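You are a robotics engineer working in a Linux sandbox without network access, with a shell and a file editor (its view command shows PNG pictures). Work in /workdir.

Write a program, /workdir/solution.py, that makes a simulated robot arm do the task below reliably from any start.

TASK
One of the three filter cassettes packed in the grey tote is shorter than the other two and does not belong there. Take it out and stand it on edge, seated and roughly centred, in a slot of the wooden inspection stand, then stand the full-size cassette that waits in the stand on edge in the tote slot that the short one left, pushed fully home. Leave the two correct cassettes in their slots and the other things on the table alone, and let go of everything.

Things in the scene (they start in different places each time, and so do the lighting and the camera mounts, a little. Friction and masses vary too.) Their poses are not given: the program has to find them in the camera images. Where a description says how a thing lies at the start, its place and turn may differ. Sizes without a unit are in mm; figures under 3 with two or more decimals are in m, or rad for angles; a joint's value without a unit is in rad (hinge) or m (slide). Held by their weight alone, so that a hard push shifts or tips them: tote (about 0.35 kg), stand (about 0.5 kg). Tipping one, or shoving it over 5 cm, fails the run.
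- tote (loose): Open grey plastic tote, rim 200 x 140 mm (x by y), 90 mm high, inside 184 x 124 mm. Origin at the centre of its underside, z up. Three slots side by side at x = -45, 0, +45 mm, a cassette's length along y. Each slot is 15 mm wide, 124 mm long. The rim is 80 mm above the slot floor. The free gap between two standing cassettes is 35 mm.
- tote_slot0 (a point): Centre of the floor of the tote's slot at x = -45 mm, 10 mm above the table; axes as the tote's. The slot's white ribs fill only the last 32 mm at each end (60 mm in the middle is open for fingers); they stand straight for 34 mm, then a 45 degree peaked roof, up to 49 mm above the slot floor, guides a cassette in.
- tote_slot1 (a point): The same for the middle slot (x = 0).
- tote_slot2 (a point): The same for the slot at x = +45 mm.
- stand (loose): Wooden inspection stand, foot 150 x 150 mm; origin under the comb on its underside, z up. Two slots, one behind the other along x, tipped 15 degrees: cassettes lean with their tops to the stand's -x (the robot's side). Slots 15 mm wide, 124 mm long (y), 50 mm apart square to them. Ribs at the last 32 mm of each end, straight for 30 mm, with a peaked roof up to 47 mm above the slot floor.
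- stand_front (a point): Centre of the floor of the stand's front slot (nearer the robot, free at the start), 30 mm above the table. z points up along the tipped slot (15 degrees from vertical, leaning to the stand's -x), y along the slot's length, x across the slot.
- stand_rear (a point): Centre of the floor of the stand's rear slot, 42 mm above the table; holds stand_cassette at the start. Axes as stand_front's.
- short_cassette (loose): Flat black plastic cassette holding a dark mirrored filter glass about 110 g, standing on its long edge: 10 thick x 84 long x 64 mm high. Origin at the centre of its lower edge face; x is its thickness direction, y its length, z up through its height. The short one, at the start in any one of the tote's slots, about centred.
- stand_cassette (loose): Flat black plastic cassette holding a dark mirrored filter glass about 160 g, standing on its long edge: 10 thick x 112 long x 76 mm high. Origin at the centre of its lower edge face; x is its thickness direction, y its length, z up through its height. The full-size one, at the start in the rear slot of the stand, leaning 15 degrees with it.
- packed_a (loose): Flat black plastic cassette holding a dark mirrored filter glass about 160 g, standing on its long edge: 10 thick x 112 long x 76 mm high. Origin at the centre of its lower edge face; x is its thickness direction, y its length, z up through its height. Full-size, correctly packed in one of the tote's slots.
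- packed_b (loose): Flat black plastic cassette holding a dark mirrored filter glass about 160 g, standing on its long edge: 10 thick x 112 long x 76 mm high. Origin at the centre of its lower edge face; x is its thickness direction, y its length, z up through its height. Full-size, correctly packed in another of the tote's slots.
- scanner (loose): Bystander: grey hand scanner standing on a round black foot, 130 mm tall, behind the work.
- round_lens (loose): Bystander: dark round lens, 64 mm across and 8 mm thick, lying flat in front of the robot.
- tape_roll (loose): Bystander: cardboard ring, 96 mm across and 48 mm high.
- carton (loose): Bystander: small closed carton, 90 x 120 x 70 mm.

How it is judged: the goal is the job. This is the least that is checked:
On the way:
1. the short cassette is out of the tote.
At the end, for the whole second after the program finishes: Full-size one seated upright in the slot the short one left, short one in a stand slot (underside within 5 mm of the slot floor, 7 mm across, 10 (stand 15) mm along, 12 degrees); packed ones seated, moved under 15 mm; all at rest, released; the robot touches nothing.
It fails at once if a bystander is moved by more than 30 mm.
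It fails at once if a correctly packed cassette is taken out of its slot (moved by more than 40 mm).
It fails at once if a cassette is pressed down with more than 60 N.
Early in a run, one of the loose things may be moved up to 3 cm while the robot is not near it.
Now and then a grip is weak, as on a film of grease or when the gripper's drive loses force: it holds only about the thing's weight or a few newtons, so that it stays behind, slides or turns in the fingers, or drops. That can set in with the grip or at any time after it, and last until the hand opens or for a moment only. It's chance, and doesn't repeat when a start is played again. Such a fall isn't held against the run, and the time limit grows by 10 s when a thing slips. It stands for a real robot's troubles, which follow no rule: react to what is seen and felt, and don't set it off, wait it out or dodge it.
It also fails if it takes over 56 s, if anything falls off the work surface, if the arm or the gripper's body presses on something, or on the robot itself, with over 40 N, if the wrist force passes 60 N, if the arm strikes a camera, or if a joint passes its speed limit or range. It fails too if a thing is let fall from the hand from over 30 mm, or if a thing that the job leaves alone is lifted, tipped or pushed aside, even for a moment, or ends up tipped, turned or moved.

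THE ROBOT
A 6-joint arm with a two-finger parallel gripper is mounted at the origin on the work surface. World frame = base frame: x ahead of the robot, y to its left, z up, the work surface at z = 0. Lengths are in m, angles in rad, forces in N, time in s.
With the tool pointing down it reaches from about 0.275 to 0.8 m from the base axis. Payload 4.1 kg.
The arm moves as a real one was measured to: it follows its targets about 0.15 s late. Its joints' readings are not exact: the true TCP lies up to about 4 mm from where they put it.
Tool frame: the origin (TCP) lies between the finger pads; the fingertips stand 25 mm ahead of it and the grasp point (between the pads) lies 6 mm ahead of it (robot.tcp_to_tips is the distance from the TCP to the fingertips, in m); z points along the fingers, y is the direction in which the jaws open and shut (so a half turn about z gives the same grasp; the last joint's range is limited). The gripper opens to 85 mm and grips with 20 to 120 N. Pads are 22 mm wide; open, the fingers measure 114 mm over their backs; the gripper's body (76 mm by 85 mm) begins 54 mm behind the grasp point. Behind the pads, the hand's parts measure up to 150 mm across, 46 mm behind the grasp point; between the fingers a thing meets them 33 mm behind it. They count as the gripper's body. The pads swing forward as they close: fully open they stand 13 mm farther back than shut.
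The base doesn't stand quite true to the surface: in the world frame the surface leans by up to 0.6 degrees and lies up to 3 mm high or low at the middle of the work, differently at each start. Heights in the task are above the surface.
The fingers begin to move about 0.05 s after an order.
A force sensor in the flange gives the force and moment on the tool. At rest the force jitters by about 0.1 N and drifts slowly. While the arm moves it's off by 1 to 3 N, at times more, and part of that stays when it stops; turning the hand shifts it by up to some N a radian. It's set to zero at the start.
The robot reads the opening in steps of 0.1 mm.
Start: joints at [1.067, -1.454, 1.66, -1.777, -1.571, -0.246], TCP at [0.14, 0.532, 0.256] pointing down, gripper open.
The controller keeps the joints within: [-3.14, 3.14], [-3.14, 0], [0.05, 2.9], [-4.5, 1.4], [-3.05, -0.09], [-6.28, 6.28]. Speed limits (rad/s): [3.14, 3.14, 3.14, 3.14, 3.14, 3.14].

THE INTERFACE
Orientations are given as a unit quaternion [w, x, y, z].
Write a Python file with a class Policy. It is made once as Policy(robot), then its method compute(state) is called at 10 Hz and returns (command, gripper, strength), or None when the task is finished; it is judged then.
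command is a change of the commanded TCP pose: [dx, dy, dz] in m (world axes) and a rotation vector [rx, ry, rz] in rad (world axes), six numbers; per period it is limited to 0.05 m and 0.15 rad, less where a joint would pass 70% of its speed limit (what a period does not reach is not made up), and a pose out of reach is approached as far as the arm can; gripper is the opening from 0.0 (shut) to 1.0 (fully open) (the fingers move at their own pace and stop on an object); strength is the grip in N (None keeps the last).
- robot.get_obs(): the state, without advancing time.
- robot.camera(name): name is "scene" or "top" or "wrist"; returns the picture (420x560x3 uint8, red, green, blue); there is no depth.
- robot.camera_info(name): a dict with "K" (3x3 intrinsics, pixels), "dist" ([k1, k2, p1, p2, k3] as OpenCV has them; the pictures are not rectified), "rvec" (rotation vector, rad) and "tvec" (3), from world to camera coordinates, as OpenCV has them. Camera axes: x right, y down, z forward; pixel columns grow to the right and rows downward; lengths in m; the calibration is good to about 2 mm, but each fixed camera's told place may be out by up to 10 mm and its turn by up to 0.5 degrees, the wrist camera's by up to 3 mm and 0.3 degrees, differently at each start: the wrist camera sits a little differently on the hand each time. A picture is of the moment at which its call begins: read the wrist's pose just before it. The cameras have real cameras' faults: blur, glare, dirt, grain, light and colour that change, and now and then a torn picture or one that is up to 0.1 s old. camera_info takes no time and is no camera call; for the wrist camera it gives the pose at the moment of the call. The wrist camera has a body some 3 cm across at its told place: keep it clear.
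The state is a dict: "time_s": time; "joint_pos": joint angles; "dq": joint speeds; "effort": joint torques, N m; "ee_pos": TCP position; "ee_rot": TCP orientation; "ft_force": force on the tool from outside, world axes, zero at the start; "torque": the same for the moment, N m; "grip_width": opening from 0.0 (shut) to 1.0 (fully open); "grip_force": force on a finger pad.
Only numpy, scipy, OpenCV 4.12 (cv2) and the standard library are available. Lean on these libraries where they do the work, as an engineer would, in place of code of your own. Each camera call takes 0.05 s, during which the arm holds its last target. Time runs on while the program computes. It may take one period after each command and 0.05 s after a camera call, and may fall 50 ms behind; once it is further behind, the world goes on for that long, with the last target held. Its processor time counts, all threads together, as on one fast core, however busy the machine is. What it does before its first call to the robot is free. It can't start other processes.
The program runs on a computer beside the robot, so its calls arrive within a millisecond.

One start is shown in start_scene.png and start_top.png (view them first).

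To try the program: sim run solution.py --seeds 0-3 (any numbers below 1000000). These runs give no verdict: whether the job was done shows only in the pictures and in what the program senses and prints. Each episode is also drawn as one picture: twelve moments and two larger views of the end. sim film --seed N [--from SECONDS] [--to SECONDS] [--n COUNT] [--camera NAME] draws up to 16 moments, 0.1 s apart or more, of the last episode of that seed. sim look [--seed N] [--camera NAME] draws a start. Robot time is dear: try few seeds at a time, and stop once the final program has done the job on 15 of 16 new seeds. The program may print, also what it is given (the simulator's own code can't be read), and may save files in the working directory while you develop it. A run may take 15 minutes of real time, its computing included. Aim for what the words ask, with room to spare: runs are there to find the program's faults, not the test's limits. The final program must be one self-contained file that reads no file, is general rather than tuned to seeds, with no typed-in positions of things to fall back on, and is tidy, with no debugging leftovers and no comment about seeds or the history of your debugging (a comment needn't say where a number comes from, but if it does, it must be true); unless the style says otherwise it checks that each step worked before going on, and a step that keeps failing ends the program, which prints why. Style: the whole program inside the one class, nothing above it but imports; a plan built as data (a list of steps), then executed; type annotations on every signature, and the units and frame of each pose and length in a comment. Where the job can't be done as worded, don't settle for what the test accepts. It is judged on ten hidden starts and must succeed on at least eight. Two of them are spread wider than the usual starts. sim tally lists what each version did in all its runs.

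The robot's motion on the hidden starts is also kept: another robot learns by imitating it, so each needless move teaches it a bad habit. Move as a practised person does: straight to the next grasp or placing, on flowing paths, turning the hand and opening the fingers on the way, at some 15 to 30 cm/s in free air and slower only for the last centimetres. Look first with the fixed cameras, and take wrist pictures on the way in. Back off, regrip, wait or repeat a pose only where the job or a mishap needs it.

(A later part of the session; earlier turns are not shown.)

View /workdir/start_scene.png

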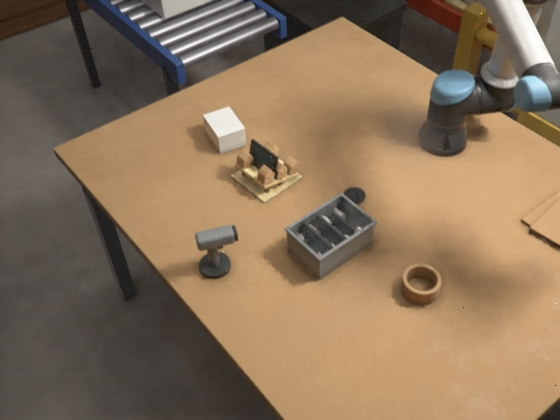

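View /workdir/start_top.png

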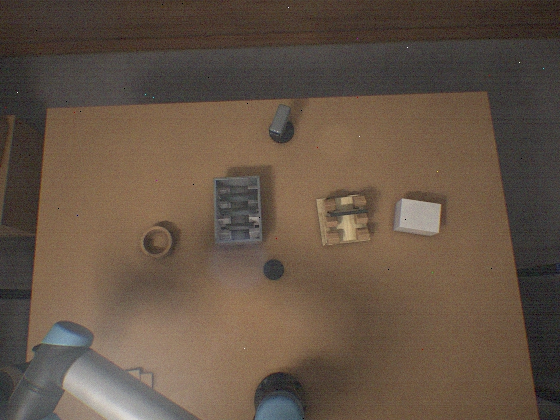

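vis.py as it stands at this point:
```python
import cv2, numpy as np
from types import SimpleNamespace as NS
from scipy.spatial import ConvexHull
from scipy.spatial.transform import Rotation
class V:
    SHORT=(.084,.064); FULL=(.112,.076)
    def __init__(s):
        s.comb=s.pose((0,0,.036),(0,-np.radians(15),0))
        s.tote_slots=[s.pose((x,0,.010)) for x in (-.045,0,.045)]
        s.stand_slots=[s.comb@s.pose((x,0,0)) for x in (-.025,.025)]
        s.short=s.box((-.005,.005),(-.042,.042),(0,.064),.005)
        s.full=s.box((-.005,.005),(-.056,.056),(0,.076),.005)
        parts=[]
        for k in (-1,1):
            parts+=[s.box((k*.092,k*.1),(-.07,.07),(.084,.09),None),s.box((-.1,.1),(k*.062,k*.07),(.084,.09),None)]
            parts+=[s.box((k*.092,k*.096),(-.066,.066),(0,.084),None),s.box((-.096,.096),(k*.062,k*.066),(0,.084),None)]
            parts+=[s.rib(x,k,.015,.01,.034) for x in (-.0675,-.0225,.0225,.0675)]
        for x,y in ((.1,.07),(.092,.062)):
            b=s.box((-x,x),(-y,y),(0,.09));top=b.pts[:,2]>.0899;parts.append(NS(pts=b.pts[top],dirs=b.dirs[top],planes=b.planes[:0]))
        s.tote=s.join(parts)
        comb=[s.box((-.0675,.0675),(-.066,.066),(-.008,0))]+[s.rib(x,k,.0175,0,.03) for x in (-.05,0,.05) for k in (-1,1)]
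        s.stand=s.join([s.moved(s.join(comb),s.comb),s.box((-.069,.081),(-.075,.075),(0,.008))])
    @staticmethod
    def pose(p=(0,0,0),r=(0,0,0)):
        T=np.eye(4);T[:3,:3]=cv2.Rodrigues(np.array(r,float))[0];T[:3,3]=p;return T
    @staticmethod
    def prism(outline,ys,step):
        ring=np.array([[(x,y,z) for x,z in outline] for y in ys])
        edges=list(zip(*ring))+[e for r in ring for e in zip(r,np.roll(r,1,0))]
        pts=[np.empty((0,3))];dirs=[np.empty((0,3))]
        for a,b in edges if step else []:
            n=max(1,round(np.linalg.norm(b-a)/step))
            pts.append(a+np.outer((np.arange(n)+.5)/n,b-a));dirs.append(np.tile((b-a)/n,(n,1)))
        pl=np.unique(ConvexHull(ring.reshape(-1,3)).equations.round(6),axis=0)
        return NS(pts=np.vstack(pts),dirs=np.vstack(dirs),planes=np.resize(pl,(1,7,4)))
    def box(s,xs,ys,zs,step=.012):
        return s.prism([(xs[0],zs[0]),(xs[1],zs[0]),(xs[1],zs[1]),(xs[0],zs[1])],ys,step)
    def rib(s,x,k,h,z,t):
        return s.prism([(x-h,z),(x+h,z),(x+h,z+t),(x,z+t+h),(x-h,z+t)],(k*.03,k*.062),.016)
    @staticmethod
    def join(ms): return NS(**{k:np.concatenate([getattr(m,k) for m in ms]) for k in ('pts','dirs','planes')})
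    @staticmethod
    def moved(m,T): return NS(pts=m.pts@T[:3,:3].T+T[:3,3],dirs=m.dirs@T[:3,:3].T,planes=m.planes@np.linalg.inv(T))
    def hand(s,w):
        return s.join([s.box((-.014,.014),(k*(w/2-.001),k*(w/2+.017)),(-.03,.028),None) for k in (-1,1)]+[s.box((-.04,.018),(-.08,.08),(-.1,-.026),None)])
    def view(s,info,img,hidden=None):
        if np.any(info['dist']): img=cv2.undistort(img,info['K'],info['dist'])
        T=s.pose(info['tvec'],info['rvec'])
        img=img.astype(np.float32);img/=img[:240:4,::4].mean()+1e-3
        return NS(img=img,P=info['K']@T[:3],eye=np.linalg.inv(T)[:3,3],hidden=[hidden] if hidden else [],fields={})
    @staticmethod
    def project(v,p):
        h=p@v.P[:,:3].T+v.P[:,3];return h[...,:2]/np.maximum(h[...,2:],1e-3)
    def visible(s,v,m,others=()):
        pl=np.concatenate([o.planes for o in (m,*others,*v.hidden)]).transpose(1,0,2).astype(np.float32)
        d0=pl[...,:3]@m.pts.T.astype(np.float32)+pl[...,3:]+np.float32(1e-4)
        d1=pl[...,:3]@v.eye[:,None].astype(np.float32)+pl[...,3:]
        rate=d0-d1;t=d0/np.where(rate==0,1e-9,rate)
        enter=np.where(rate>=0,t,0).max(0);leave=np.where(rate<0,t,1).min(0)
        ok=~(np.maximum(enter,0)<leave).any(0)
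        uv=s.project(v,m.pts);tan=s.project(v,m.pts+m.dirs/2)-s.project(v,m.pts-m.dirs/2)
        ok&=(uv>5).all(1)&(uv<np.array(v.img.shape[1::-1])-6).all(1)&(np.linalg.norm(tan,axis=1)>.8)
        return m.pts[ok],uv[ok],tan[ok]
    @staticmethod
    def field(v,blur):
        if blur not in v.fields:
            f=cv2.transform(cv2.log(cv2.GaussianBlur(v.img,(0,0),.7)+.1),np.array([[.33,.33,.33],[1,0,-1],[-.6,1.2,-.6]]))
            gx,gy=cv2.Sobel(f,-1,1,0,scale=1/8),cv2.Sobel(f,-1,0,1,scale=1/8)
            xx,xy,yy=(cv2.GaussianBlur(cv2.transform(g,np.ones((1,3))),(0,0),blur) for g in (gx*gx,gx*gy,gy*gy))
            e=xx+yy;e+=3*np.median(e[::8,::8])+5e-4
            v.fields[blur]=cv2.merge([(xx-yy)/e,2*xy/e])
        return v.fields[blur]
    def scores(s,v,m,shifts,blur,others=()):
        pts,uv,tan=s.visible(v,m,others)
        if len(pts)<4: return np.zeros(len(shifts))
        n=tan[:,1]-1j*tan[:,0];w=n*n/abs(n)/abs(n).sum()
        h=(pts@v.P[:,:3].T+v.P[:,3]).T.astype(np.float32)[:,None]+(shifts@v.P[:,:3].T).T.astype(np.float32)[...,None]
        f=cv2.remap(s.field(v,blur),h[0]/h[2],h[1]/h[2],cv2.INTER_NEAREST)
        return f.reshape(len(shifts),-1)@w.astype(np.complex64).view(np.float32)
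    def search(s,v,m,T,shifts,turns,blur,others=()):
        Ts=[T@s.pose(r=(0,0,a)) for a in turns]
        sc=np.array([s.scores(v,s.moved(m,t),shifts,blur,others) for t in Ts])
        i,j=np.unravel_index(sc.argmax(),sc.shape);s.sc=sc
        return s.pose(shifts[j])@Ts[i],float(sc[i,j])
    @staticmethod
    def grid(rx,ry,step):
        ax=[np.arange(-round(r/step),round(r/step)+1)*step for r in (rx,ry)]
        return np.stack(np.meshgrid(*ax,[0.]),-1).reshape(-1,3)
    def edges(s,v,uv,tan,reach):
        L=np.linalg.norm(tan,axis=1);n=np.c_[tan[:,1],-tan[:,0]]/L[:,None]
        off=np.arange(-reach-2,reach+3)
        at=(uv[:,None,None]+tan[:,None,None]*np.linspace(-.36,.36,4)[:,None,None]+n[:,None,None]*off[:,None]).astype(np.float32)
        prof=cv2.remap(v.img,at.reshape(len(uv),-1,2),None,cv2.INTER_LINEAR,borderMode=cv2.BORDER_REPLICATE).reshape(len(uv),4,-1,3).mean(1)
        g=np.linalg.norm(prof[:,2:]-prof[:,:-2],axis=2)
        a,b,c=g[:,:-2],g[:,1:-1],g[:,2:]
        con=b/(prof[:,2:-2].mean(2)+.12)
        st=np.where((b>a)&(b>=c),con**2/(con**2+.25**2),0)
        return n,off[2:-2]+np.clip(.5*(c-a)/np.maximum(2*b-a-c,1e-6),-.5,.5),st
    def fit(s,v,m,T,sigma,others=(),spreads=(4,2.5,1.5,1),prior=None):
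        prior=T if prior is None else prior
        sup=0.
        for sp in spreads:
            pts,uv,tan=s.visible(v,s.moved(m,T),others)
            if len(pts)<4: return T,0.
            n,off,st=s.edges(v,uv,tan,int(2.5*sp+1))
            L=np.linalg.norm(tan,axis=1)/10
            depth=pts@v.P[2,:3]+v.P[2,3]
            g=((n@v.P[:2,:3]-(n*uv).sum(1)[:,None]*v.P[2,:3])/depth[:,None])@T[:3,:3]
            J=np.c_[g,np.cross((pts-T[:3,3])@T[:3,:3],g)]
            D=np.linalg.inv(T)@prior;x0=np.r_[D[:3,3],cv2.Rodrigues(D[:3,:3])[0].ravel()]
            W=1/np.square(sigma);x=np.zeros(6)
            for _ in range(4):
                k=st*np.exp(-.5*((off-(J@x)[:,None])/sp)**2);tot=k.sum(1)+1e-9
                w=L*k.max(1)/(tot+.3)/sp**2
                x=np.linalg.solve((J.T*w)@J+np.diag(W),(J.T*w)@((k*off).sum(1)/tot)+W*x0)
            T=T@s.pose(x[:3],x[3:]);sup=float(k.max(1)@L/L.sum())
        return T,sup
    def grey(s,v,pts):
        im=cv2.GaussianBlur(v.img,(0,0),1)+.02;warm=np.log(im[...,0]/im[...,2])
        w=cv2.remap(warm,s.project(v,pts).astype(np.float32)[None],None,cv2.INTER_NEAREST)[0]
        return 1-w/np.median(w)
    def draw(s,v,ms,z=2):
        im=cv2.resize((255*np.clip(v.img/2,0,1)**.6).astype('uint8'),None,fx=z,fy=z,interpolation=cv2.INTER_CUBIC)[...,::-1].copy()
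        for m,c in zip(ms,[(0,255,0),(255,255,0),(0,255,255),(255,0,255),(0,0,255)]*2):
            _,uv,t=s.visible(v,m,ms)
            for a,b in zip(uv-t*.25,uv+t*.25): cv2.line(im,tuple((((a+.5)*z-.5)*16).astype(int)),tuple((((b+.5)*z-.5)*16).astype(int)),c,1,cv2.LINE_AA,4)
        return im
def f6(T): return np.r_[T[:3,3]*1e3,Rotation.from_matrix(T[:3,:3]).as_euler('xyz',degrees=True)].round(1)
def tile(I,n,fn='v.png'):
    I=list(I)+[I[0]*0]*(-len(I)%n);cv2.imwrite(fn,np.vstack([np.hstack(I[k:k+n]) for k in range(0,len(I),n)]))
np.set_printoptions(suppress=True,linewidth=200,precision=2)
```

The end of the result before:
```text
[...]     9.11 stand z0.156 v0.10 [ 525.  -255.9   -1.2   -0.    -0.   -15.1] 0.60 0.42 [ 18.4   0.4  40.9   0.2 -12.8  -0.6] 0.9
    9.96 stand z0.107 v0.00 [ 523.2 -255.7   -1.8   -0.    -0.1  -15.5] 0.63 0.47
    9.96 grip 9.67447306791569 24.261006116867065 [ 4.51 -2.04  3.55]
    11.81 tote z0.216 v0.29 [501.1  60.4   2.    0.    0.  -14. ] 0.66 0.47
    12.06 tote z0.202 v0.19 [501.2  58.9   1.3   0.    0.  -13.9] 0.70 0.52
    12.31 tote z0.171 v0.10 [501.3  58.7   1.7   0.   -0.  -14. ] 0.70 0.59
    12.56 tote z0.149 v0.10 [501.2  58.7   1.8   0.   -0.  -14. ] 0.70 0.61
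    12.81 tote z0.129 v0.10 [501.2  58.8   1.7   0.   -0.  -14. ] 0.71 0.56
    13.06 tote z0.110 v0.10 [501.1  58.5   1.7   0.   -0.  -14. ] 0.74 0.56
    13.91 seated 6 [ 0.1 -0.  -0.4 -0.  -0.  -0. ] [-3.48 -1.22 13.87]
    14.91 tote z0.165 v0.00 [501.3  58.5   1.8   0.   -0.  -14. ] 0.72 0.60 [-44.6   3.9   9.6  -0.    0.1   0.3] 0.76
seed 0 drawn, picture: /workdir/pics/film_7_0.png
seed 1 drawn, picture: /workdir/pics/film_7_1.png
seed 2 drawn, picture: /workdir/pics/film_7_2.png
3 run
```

```bash
cd /workdir; cat > lg.py <<'E'
import pickle,numpy as np
np.set_printoptions(suppress=True,linewidth=200,precision=2)
def load(k):
    f=open(k if '/' in k else f'd/r_{k}.pkl','rb');L=[]
    while True:
        try:L.append(pickle.load(f))
        except Exception: return L
def pics(k): return [p for r in load(k) for p in r['pics']]
if __name__=='__main__':
    import sys
    for r in load(sys.argv[1]):
        st=r['st']
        if float(sys.argv[2])<=st['time_s']<=float(sys.argv[3]): print('%.2f'%st['time_s'],r['tag'],(st['ee_pos']*1e3).round(1),'cmdz %.1f'%(r['cmd'][2,3]*1e3),st['ft_force'],st['torque'],'%.1f %.1f'%(st['grip_width']*85,st['grip_force']))
E
python3 lg.py 92199 3.2 4.8; python3 lg.py 92199 6.8 8.3;python3 lg.py 92199 9.5 10.8; python3 lg.py 92199 13 14.5
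cat > t4.py <<'E'
from vis import *;from lg import *
s=V();I=[]
for k in ('76710','66949','92199'):
    P=[p for p in pics(k) if p['name']=='wrist'];a=[p for p in P if p['tag']=='reach_short'][-4:]+[p for p in P if p['tag']=='close_short']
    for t in ('carry_short','carry_full'): a+=[p for p in P if p['tag']==t][0:7:3]
    a+=P[-1:]
    I+=[cv2.resize(s.draw(s.view(p['info'],p['img']),[],1)[90:340,150:410],None,fx=1.25,fy=1.25) for p in a]
tile(I,6)
E
python3 t4.py
```

View /workdir/v.png

View /workdir/pics/film_7_2.png

```text
3.21 reach_short [457.   68.8 126.1] cmdz 97.3 [-0.09 -0.6   0.34] [-0. -0.  0.] 27.9 0.0
3.36 reach_short [456.2  65.9 111.8] cmdz 85.3 [ 0.05 -0.13  0.92] [-0.   -0.    0.01] 27.9 0.0
3.46 reach_short [456.   64.3 102.1] cmdz 75.5 [ 0.18 -0.06  0.66] [-0.01 -0.01  0.  ] 27.9 0.0
3.56 reach_short [455.8  63.1  91. ] cmdz 70.7 [0.44 0.24 0.  ] [-0.02 -0.    0.  ] 27.9 0.0
3.66 close_short [455.5  62.4  80.9] cmdz 70.7 [-0.28 -0.48 -0.57] [-0.01  0.01 -0.  ] 27.9 0.0
3.76 close_short [455.3  62.1  74.3] cmdz 70.7 [-0.41  0.04 -0.08] [-0.   -0.01 -0.01] 27.9 0.0
3.86 close_short [455.4  62.   71.8] cmdz 70.7 [ 0.09 -0.26  0.42] [-0.01 -0.01  0.  ] 22.1 0.0
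3.96 carry_short [455.5  62.   71.1] cmdz 77.7 [ 1.59 -0.9   1.56] [-0.14 -0.3  -0.01] 9.5 28.2
4.11 carry_short [455.4  62.   71.5] cmdz 91.7 [ 0.02 -0.06 -1.37] [-0.01 -0.   -0.  ] 9.5 28.2
4.21 carry_short [455.2  62.1  76. ] cmdz 109.7 [-0.28  0.35 -2.  ] [-0.01  0.   -0.  ] 9.5 28.2
4.31 carry_short [455.3  62.   86.7] cmdz 127.7 [ 0.25 -0.17 -2.15] [-0.02  0.    0.01] 9.5 28.2
4.41 carry_short [455.5  62.  102. ] cmdz 145.7 [-0.65 -0.16 -1.78] [-0.02  0.    0.  ] 9.5 28.2
4.56 carry_short [455.6  62.  123.9] cmdz 163.7 [ 0.45  0.16 -2.12] [-0.01  0.01  0.  ] 9.5 28.2
4.66 carry_short [455.4  62.  138.4] cmdz 187.8 [-0.04 -0.03 -1.26] [-0.02  0.    0.01] 9.5 28.2
4.76 carry_short [455.5  61.4 155.9] cmdz 206.1 [ 0.34  0.49 -2.01] [0.08 0.01 0.01] 9.5 28.2
6.86 carry_short [ 476.4 -242.7  127.4] cmdz 104.1 [-0.01  0.11  0.05] [0.11 0.47 0.01] 9.5 28.1
7.01 carry_short [ 479.2 -243.5  115.6] cmdz 94.4 [-0.04 -0.25  0.05] [ 0.12  0.47 -0.01] 9.5 28.1
7.11 carry_short [ 481.4 -244.1  107.9] cmdz 89.1 [-0.    0.1   0.23] [0.11 0.46 0.01] 9.5 28.1
7.21 carry_short [ 483.5 -244.6   99.1] cmdz 88.9 [-0.07 -0.03 -0.54] [ 0.12  0.46 -0.  ] 9.5 28.1
7.31 seat_short [ 485.1 -245.    92.6] cmdz 87.9 [-0.02 -0.22 -0.85] [ 0.12  0.46 -0.  ] 9.5 28.1
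7.41 seat_short [ 485.8 -245.2   89.8] cmdz 86.9 [-0.29 -0.05 -0.43] [0.11 0.46 0.01] 9.5 28.1
7.51 seat_short [ 486.3 -245.3   88.4] cmdz 86.0 [-0.21 -0.1  -0.81] [0.12 0.46 0.  ] 9.5 28.1
7.61 seat_short [ 486.5 -245.4   87.4] cmdz 85.0 [-0.03 -0.13 -0.02] [ 0.09  0.47 -0.01] 9.5 28.1
7.71 open_short [ 487.  -245.6   87. ] cmdz 87.0 [-13.42   8.12  24.56] [1.81 2.43 0.29] 9.5 32.3
7.81 open_short [ 487.2 -245.7   86.4] cmdz 87.0 [-0.72 -0.05 -0.04] [0.13 0.43 0.01] 15.4 0.0
7.91 reach_full [ 487.  -245.6   86.4] cmdz 93.8 [-0.35 -0.22  0.51] [ 0.1   0.39 -0.  ] 27.7 0.0
8.01 reach_full [ 486.8 -245.6   87.4] cmdz 107.3 [ 0.08 -0.17  0.22] [ 0.11  0.41 -0.  ] 27.9 0.0
8.11 reach_full [ 485.5 -245.2   92.1] cmdz 121.8 [ 0.64 -0.2   0.1 ] [0.11 0.4  0.  ] 27.9 0.0
8.26 reach_full [ 482.4 -244.4  105.2] cmdz 136.3 [ 0.03 -0.01 -0.88] [ 0.11  0.42 -0.01] 27.9 0.0
9.56 reach_full [ 525.6 -255.9  117.9] cmdz 106.2 [ 0.13 -0.44  0.49] [0.07 0.33 0.  ] 27.9 0.0
9.66 close_full [ 527.1 -256.2  110.8] cmdz 106.2 [ 0.47 -0.47  0.18] [ 0.09  0.34 -0.  ] 27.9 0.0
9.76 close_full [ 527.8 -256.5  107.6] cmdz 106.2 [-0.38 -0.24  0.27] [0.09 0.33 0.  ] 27.9 0.0
9.86 close_full [ 528.1 -256.5  106.6] cmdz 106.2 [-0.1  -0.1   0.28] [0.08 0.33 0.01] 22.1 0.0
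9.96 carry_full [ 528.7 -256.8  106.8] cmdz 113.0 [ 4.51 -2.04  3.55] [-0.41 -1.14  0.11] 9.7 24.3
10.11 carry_full [ 528.3 -256.7  107.2] cmdz 126.7 [ 2.52 -1.49 -2.4 ] [-0.22 -0.32  0.02] 9.7 24.2
10.21 carry_full [ 527.1 -256.2  111.4] cmdz 144.2 [ 2.34 -1.04 -2.8 ] [-0.1  -0.28  0.03] 9.7 24.2
10.31 carry_full [ 524.7 -255.6  121.6] cmdz 161.8 [ 0.65 -0.55 -3.  ] [0.09 0.43 0.01] 9.7 24.5
10.41 carry_full [ 521.5 -254.8  136.6] cmdz 179.3 [-0.16 -0.38 -2.14] [ 0.13  0.45 -0.  ] 9.7 24.5
10.56 carry_full [ 516.9 -253.5  158. ] cmdz 201.2 [ 0.08 -0.19 -2.65] [ 0.11  0.46 -0.01] 9.7 24.5
10.66 carry_full [ 513.4 -251.4  172.4] cmdz 215.4 [ 0.8  -0.5  -3.42] [ 0.01  0.44 -0.02] 9.7 24.5
10.76 carry_full [ 508.6 -243.8  190.9] cmdz 217.0 [ 0.18 -1.46 -1.77] [-0.15  0.42 -0.07] 9.7 24.5
13.06 carry_full [457.3  69.7 109.6] cmdz 86.8 [ 0.38 -0.28 -1.31] [-0.   -0.01 -0.  ] 9.7 24.4
13.21 carry_full [457.4  69.7  98.1] cmdz 82.7 [ 0.18 -0.31 -1.65] [-0.   -0.01 -0.  ] 9.7 24.4
13.31 seat_full [457.5  69.6  90.9] cmdz 81.7 [ 0.08  0.39 -2.12] [-0.   -0.02  0.  ] 9.7 24.4
13.41 seat_full [457.4  69.6  85.4] cmdz 80.7 [-0.   -0.32 -2.38] [-0.01 -0.02  0.  ] 9.7 24.4
13.51 seat_full [457.4  69.6  82.7] cmdz 79.7 [-0.02  0.13 -1.64] [-0.01 -0.01 -0.01] 9.7 24.4
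13.61 seat_full [457.4  69.6  81.2] cmdz 78.7 [ 0.05 -0.26 -1.88] [-0.01 -0.02 -0.01] 9.7 24.4
13.71 seat_full [457.4  69.6  80.1] cmdz 77.7 [ 0.   -0.18 -1.81] [-0.01 -0.01 -0.  ] 9.7 24.4
13.81 seat_full [457.4  69.6  79.1] cmdz 76.7 [ 0.18 -0.1  -1.6 ] [-0.01 -0.01 -0.  ] 9.7 24.4
13.91 open_full [457.6  69.6  78.3] cmdz 78.3 [-3.2  -1.48 12.57] [-0.09  0.93  0.04] 9.7 26.9
14.01 open_full [457.7  69.6  77.7] cmdz 78.3 [-0.42 -0.38 -0.33] [-0.01  0.01 -0.01] 15.5 0.0
14.11 leave [457.6  69.6  77.8] cmdz 85.3 [ 0.39 -0.11  0.21] [-0.01 -0.02 -0.  ] 27.7 0.0
14.21 leave [457.6  69.6  78.8] cmdz 99.3 [-0.15 -0.09 -0.61] [-0.01 -0.    0.01] 27.9 0.0
14.31 leave [457.5  69.6  83.6] cmdz 119.3 [ 0.61  0.42 -1.42] [-0.    0.    0.01] 27.9 0.0
14.41 leave [457.6  69.5  94.4] cmdz 139.0 [ 0.35 -0.49 -1.25] [-0. -0. -0.] 27.9 0.0
```

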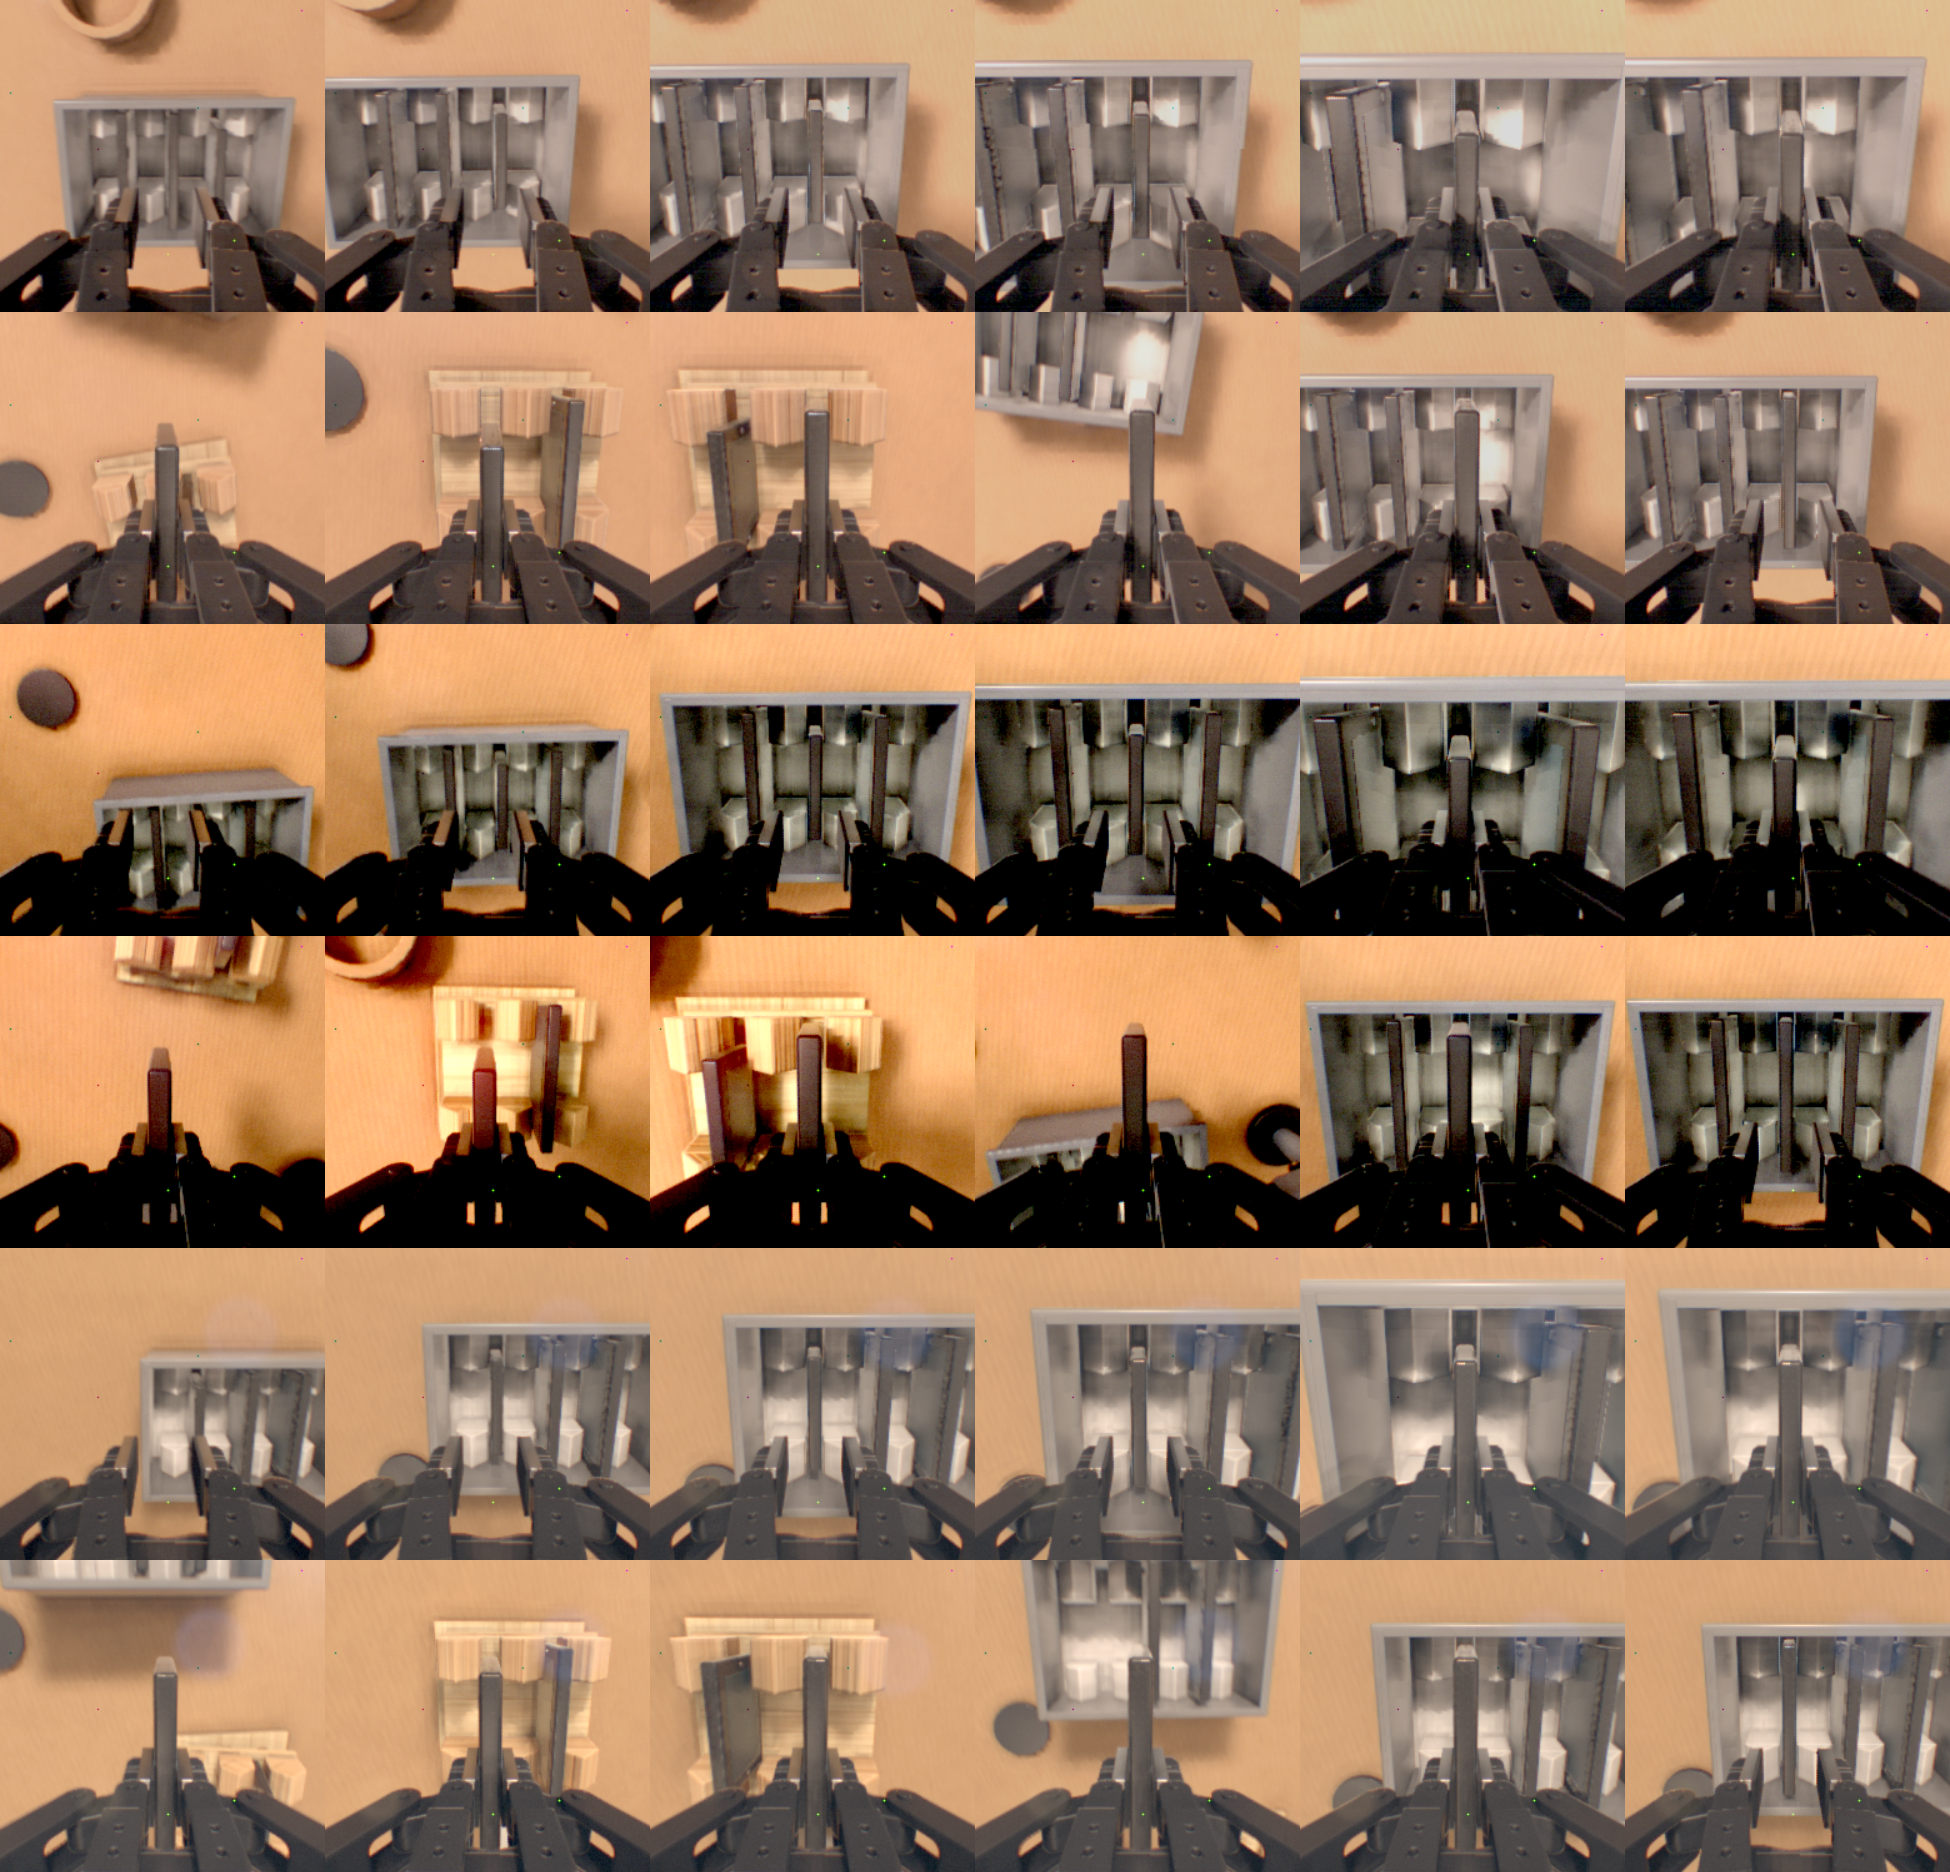

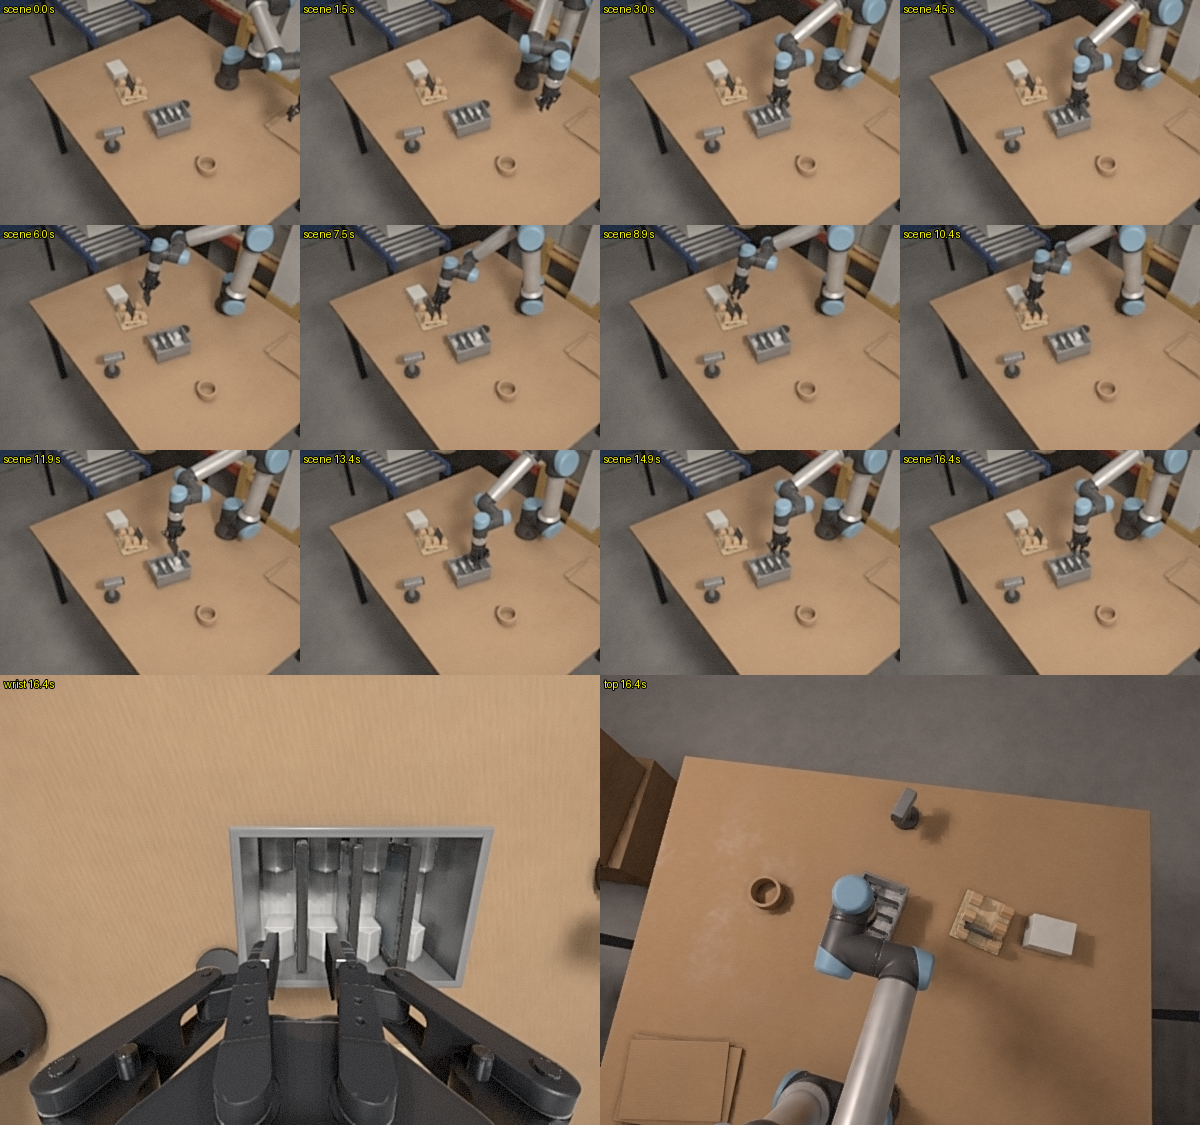

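```bash
cd /workdir; python3 - <<'E'
t=open('vis.py').read()
t=t.replace("""    def visible(s,v,m,others=()):
        pl=np.concatenate([o.planes for o in (m,*others,*v.hidden)]).transpose(1,0,2).astype(np.float32)
        d0=pl[...,:3]@m.pts.T""","""    def clear(s,v,pts,others):
        pl=np.concatenate([o.planes for o in (*others,*v.hidden)]).transpose(1,0,2).astype(np.float32)
        d0=pl[...,:3]@pts.T""")
t=t.replace("""        ok=~(np.maximum(enter,0)<leave).any(0)
""","""        return ~(np.maximum(enter,0)<leave).any(0)
    def top_face(s,v,size,T,others,across=3,along=12):
        half=round(size[0]*500);xs=np.arange(-across-7,across+8);ys=np.arange(-half-along-2,half+along+3)
        pts=np.stack(np.meshgrid(xs/1e3,ys/1e3,[size[1]]),-1)[:,:,0]@T[:3,:3].T+T[:3,3]
        im=np.log(cv2.remap(v.img,s.project(v,pts).astype(np.float32),None,cv2.INTER_LINEAR,borderMode=cv2.BORDER_REPLICATE)+.1)
        seen=s.clear(v,pts[:,[across+3,across+11]].reshape(-1,3),others).reshape(-1,2).all(1)
        seen=cv2.erode(seen.astype(np.float32)[:,None],np.ones((3,1)))
        def st(g,c): e=(g*g).sum(2);return e/(e+c*c)*seen
        end=st(np.gradient(cv2.blur(im,(5,1)),axis=0),s.c1);side=st(np.gradient(cv2.blur(im,(1,7)),axis=1),s.c2)
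        i,j=np.mgrid[half+2:half+3+2*along,7:8+2*across]
        side=cv2.blur(side,(1,2*half-3))/max(seen.mean(),.3)
        inner=cv2.dilate(end,np.ones((21,1)))
        sc=(side[i,j-5]+side[i,j+5]-side[i,j-1]-side[i,j+1]+end[i-half,j]+end[i+half,j]-inner[i-half+14,j]-inner[i+half-14,j])/4
        a,b=np.unravel_index(sc.argmax(),sc.shape)
        return np.array([b-across,a-along,0])/1e3,float(sc[a,b]),seen.mean()
    c1=.08;c2=.1
    def visible(s,v,m,others=()):
        ok=s.clear(v,m.pts,(m,*others))
""")
t=t.replace("s.box((-.014,.014),(k*(w/2-.001),k*(w/2+.017)),(-.03,.028),None) for k in (-1,1)]+[s.box((-.04,.018),(-.08,.08),(-.1,-.026),None)]",
"s.box(xs,(k*a,k*b),zs,None) for k in (-1,1) for xs,a,b,zs in (((-.016,.012),w/2,w/2+.009,(-.03,.026)),((-.016,.012),w/2+.002,w/2+.017,(-.03,.012)),((-.04,.018),w/2+.001,.08,(-.1,-.026)),((-.04,.04),0,.04,(-.1,-.078)),((-.04,0),0,.04,(-.1,-.035)))]")
open('vis.py','w').write(t)
E
cat > t5.py <<'E'
from vis import *;from lg import *
import sys
s=V()
def mkview(p):
    if p['name']!='wrist': return s.view(p['info'],p['img'])
    st=p['st'];E=s.pose(st['ee_pos'],Rotation.from_quat(st['ee_rot'],scalar_first=True).as_rotvec());info=dict(p['info'])
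    info['tvec']=info['tvec']+cv2.Rodrigues(info['rvec'])[0]@E[:3,:3]@p['mount']
    v=s.view(info,p['img'],s.moved(s.hand(st['grip_width']*.085),E));v.tool=E;return v
if __name__=='__main__':
  for k in sys.argv[1:]:
    P=pics(k);print(k);T0=[p for p in P if p['tag']=='close_short'][0]['at']['tote']
    for p in P[:2]+[p for p in P[3:] if p['tag'] in('reach_short','close_short','leave') and p['name']=='wrist']:
        v=mkview(p);T,_=s.search(v,s.tote,T0,s.grid(.03,.03,.003),[0],1.2);T,_=s.fit(v,s.tote,T,[.01,.01,.003,.001,.001,.1],spreads=(2,1.5,1))
        R=[[s.top_face(v,z,T@sl,[s.moved(s.tote,T)],along=a) for z,a in ((s.SHORT,12),(s.FULL,6))] for sl in s.tote_slots]
        sc=np.array([[r[1] for r in q] for q in R]);d=sc[:,0]-sc[:,1]
        print(p['name'],p['tag'],sc[:,0],sc[:,1],d,R[d.argmax()][0][0]*1e3,[q[1][0][:2]*1e3 for q in R] if p['tag']=='leave' else '')
    for p in [p for p in P if p['tag']=='reach_full']:
        v=mkview(p);T=p['at']['stand'];print(' stand',*[(r[0][:2]*1e3,round(r[1],2)) for r in [s.top_face(v,z,T@sl,[s.moved(s.stand,T)],9) for z,sl in zip((s.SHORT,s.FULL),s.stand_slots)]])
E
python3 t5.py 76710 66949 92199
```

```text
76710
top survey [0.23 0.2  0.28] [0.19 0.18 0.14] [0.04 0.02 0.13] [ 1. -2.  0.] 
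scene survey [0.19 0.12 0.15] [ 0.16  0.21 -0.02] [ 0.03 -0.09  0.17] [2. 3. 0.] 
wrist reach_short [0.57 0.33 0.54] [0.5  0.33 0.19] [0.07 0.   0.35] [ 0. -1.  0.] 
wrist reach_short [0.4  0.47 0.59] [0.5  0.53 0.19] [-0.11 -0.06  0.4 ] [ 1. -1.  0.] 
wrist reach_short [0.04 0.56 0.6 ] [0.64 0.54 0.27] [-0.6   0.02  0.33] [ 0. -1.  0.] 
wrist reach_short [0.01 0.43 0.49] [0.48 0.47 0.3 ] [-0.47 -0.04  0.19] [ 0. -1.  0.] 
wrist close_short [0.06 0.   0.5 ] [0.67 0.55 0.26] [-0.62 -0.54  0.24] [-2. -1.  0.] 
wrist leave [0.21 0.54 0.34] [0.59 0.56 0.58] [-0.38 -0.02 -0.23] [-2. 12.  0.] [array([1., 1.]), array([1., 0.]), array([0., 0.])]
 stand (array([-4., -3.]), 0.52) (array([-2.,  0.]), 0.61)
 stand (array([-4., -2.]), 0.51) (array([-2.,  1.]), 0.62)
 stand (array([-5., -1.]), 0.63) (array([-2.,  1.]), 0.59)
 stand (array([-5., -2.]), 0.51) (array([-2.,  0.]), 0.6)
 stand (array([-5.,  0.]), 0.45) (array([-2.,  0.]), 0.57)
66949
top survey [0.32 0.5  0.41] [ 0.41 -0.08  0.49] [-0.1   0.58 -0.08] [ 1. -2.  0.] 
scene survey [0.24 0.08 0.24] [0.17 0.01 0.19] [0.06 0.08 0.05] [-1.  8.  0.] 
wrist reach_short [0.29 0.   0.36] [0.29 0.   0.33] [-0.    0.    0.03] [ 3. 12.  0.] 
wrist reach_short [0.4  0.44 0.4 ] [0.3  0.06 0.35] [0.1  0.38 0.05] [ 0. -1.  0.] 
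wrist reach_short [0.27 0.38 0.3 ] [0.26 0.05 0.4 ] [ 0.01  0.34 -0.1 ] [ 0. -1.  0.] 
wrist reach_short [0.24 0.44 0.45] [0.29 0.14 0.42] [-0.05  0.3   0.03] [ 0. -1.  0.] 
wrist close_short [0.19 0.4  0.35] [0.37 0.34 0.52] [-0.18  0.06 -0.17] [ 1. -1.  0.] 
wrist leave [0.23 0.38 0.39] [0.3  0.36 0.39] [-0.08  0.01 -0.  ] [ 0. 11.  0.] [array([0., 1.]), array([0., 0.]), array([ 0., -2.])]
 stand (array([-5.,  0.]), 0.39) (array([-1.,  3.]), 0.5)
 stand (array([-5.,  1.]), 0.57) (array([-2.,  3.]), 0.46)
 stand (array([-5.,  0.]), 0.49) (array([-2.,  4.]), 0.4)
 stand (array([-6., -1.]), 0.4) (array([-2.,  3.]), 0.36)
 stand (array([-5., -1.]), 0.48) (array([-3.,  3.]), 0.35)
92199
top survey [0.34 0.32 0.31] [0.02 0.47 0.31] [ 0.32 -0.15 -0.  ] [-2.  1.  0.] 
scene survey [0.36 0.22 0.29] [0.16 0.24 0.34] [ 0.2  -0.02 -0.06] [3. 4. 0.] 
wrist reach_short [ 0.52  0.33 -0.  ] [0.3  0.42 0.32] [ 0.22 -0.09 -0.32] [-3.  0.  0.] 
wrist reach_short [0.53 0.55 0.22] [0.31 0.51 0.38] [ 0.22  0.04 -0.16] [-1. -2.  0.] 
wrist reach_short [0.53 0.68 0.24] [0.13 0.57 0.6 ] [ 0.39  0.11 -0.37] [-1.  1.  0.] 
wrist reach_short [0.64 0.58 0.17] [0.13 0.54 0.56] [ 0.5   0.04 -0.38] [-1.  1.  0.] 
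wrist reach_short [ 0.66  0.48 -0.05] [0.37 0.55 0.47] [ 0.29 -0.07 -0.51] [ 0. -1.  0.] 
wrist close_short [0.53 0.09 0.26] [0.33 0.58 0.53] [ 0.2  -0.48 -0.27] [ 0. -2.  0.] 
wrist leave [0.58 0.54 0.32] [0.72 0.53 0.54] [-0.13  0.01 -0.21] [ 2. 11.  0.] [array([0., 0.]), array([-1.,  1.]), array([-1.,  0.])]
 stand (array([-7.,  7.]), 0.47) (array([-3.,  0.]), 0.63)
 stand (array([-6.,  8.]), 0.55) (array([-3.,  1.]), 0.68)
 stand (array([-7.,  8.]), 0.67) (array([-3.,  0.]), 0.65)
 stand (array([-7.,  9.]), 0.66) (array([-3.,  0.]), 0.57)
 stand (array([-6.,  8.]), 0.57) (array([-3.,  1.]), 0.61)
```

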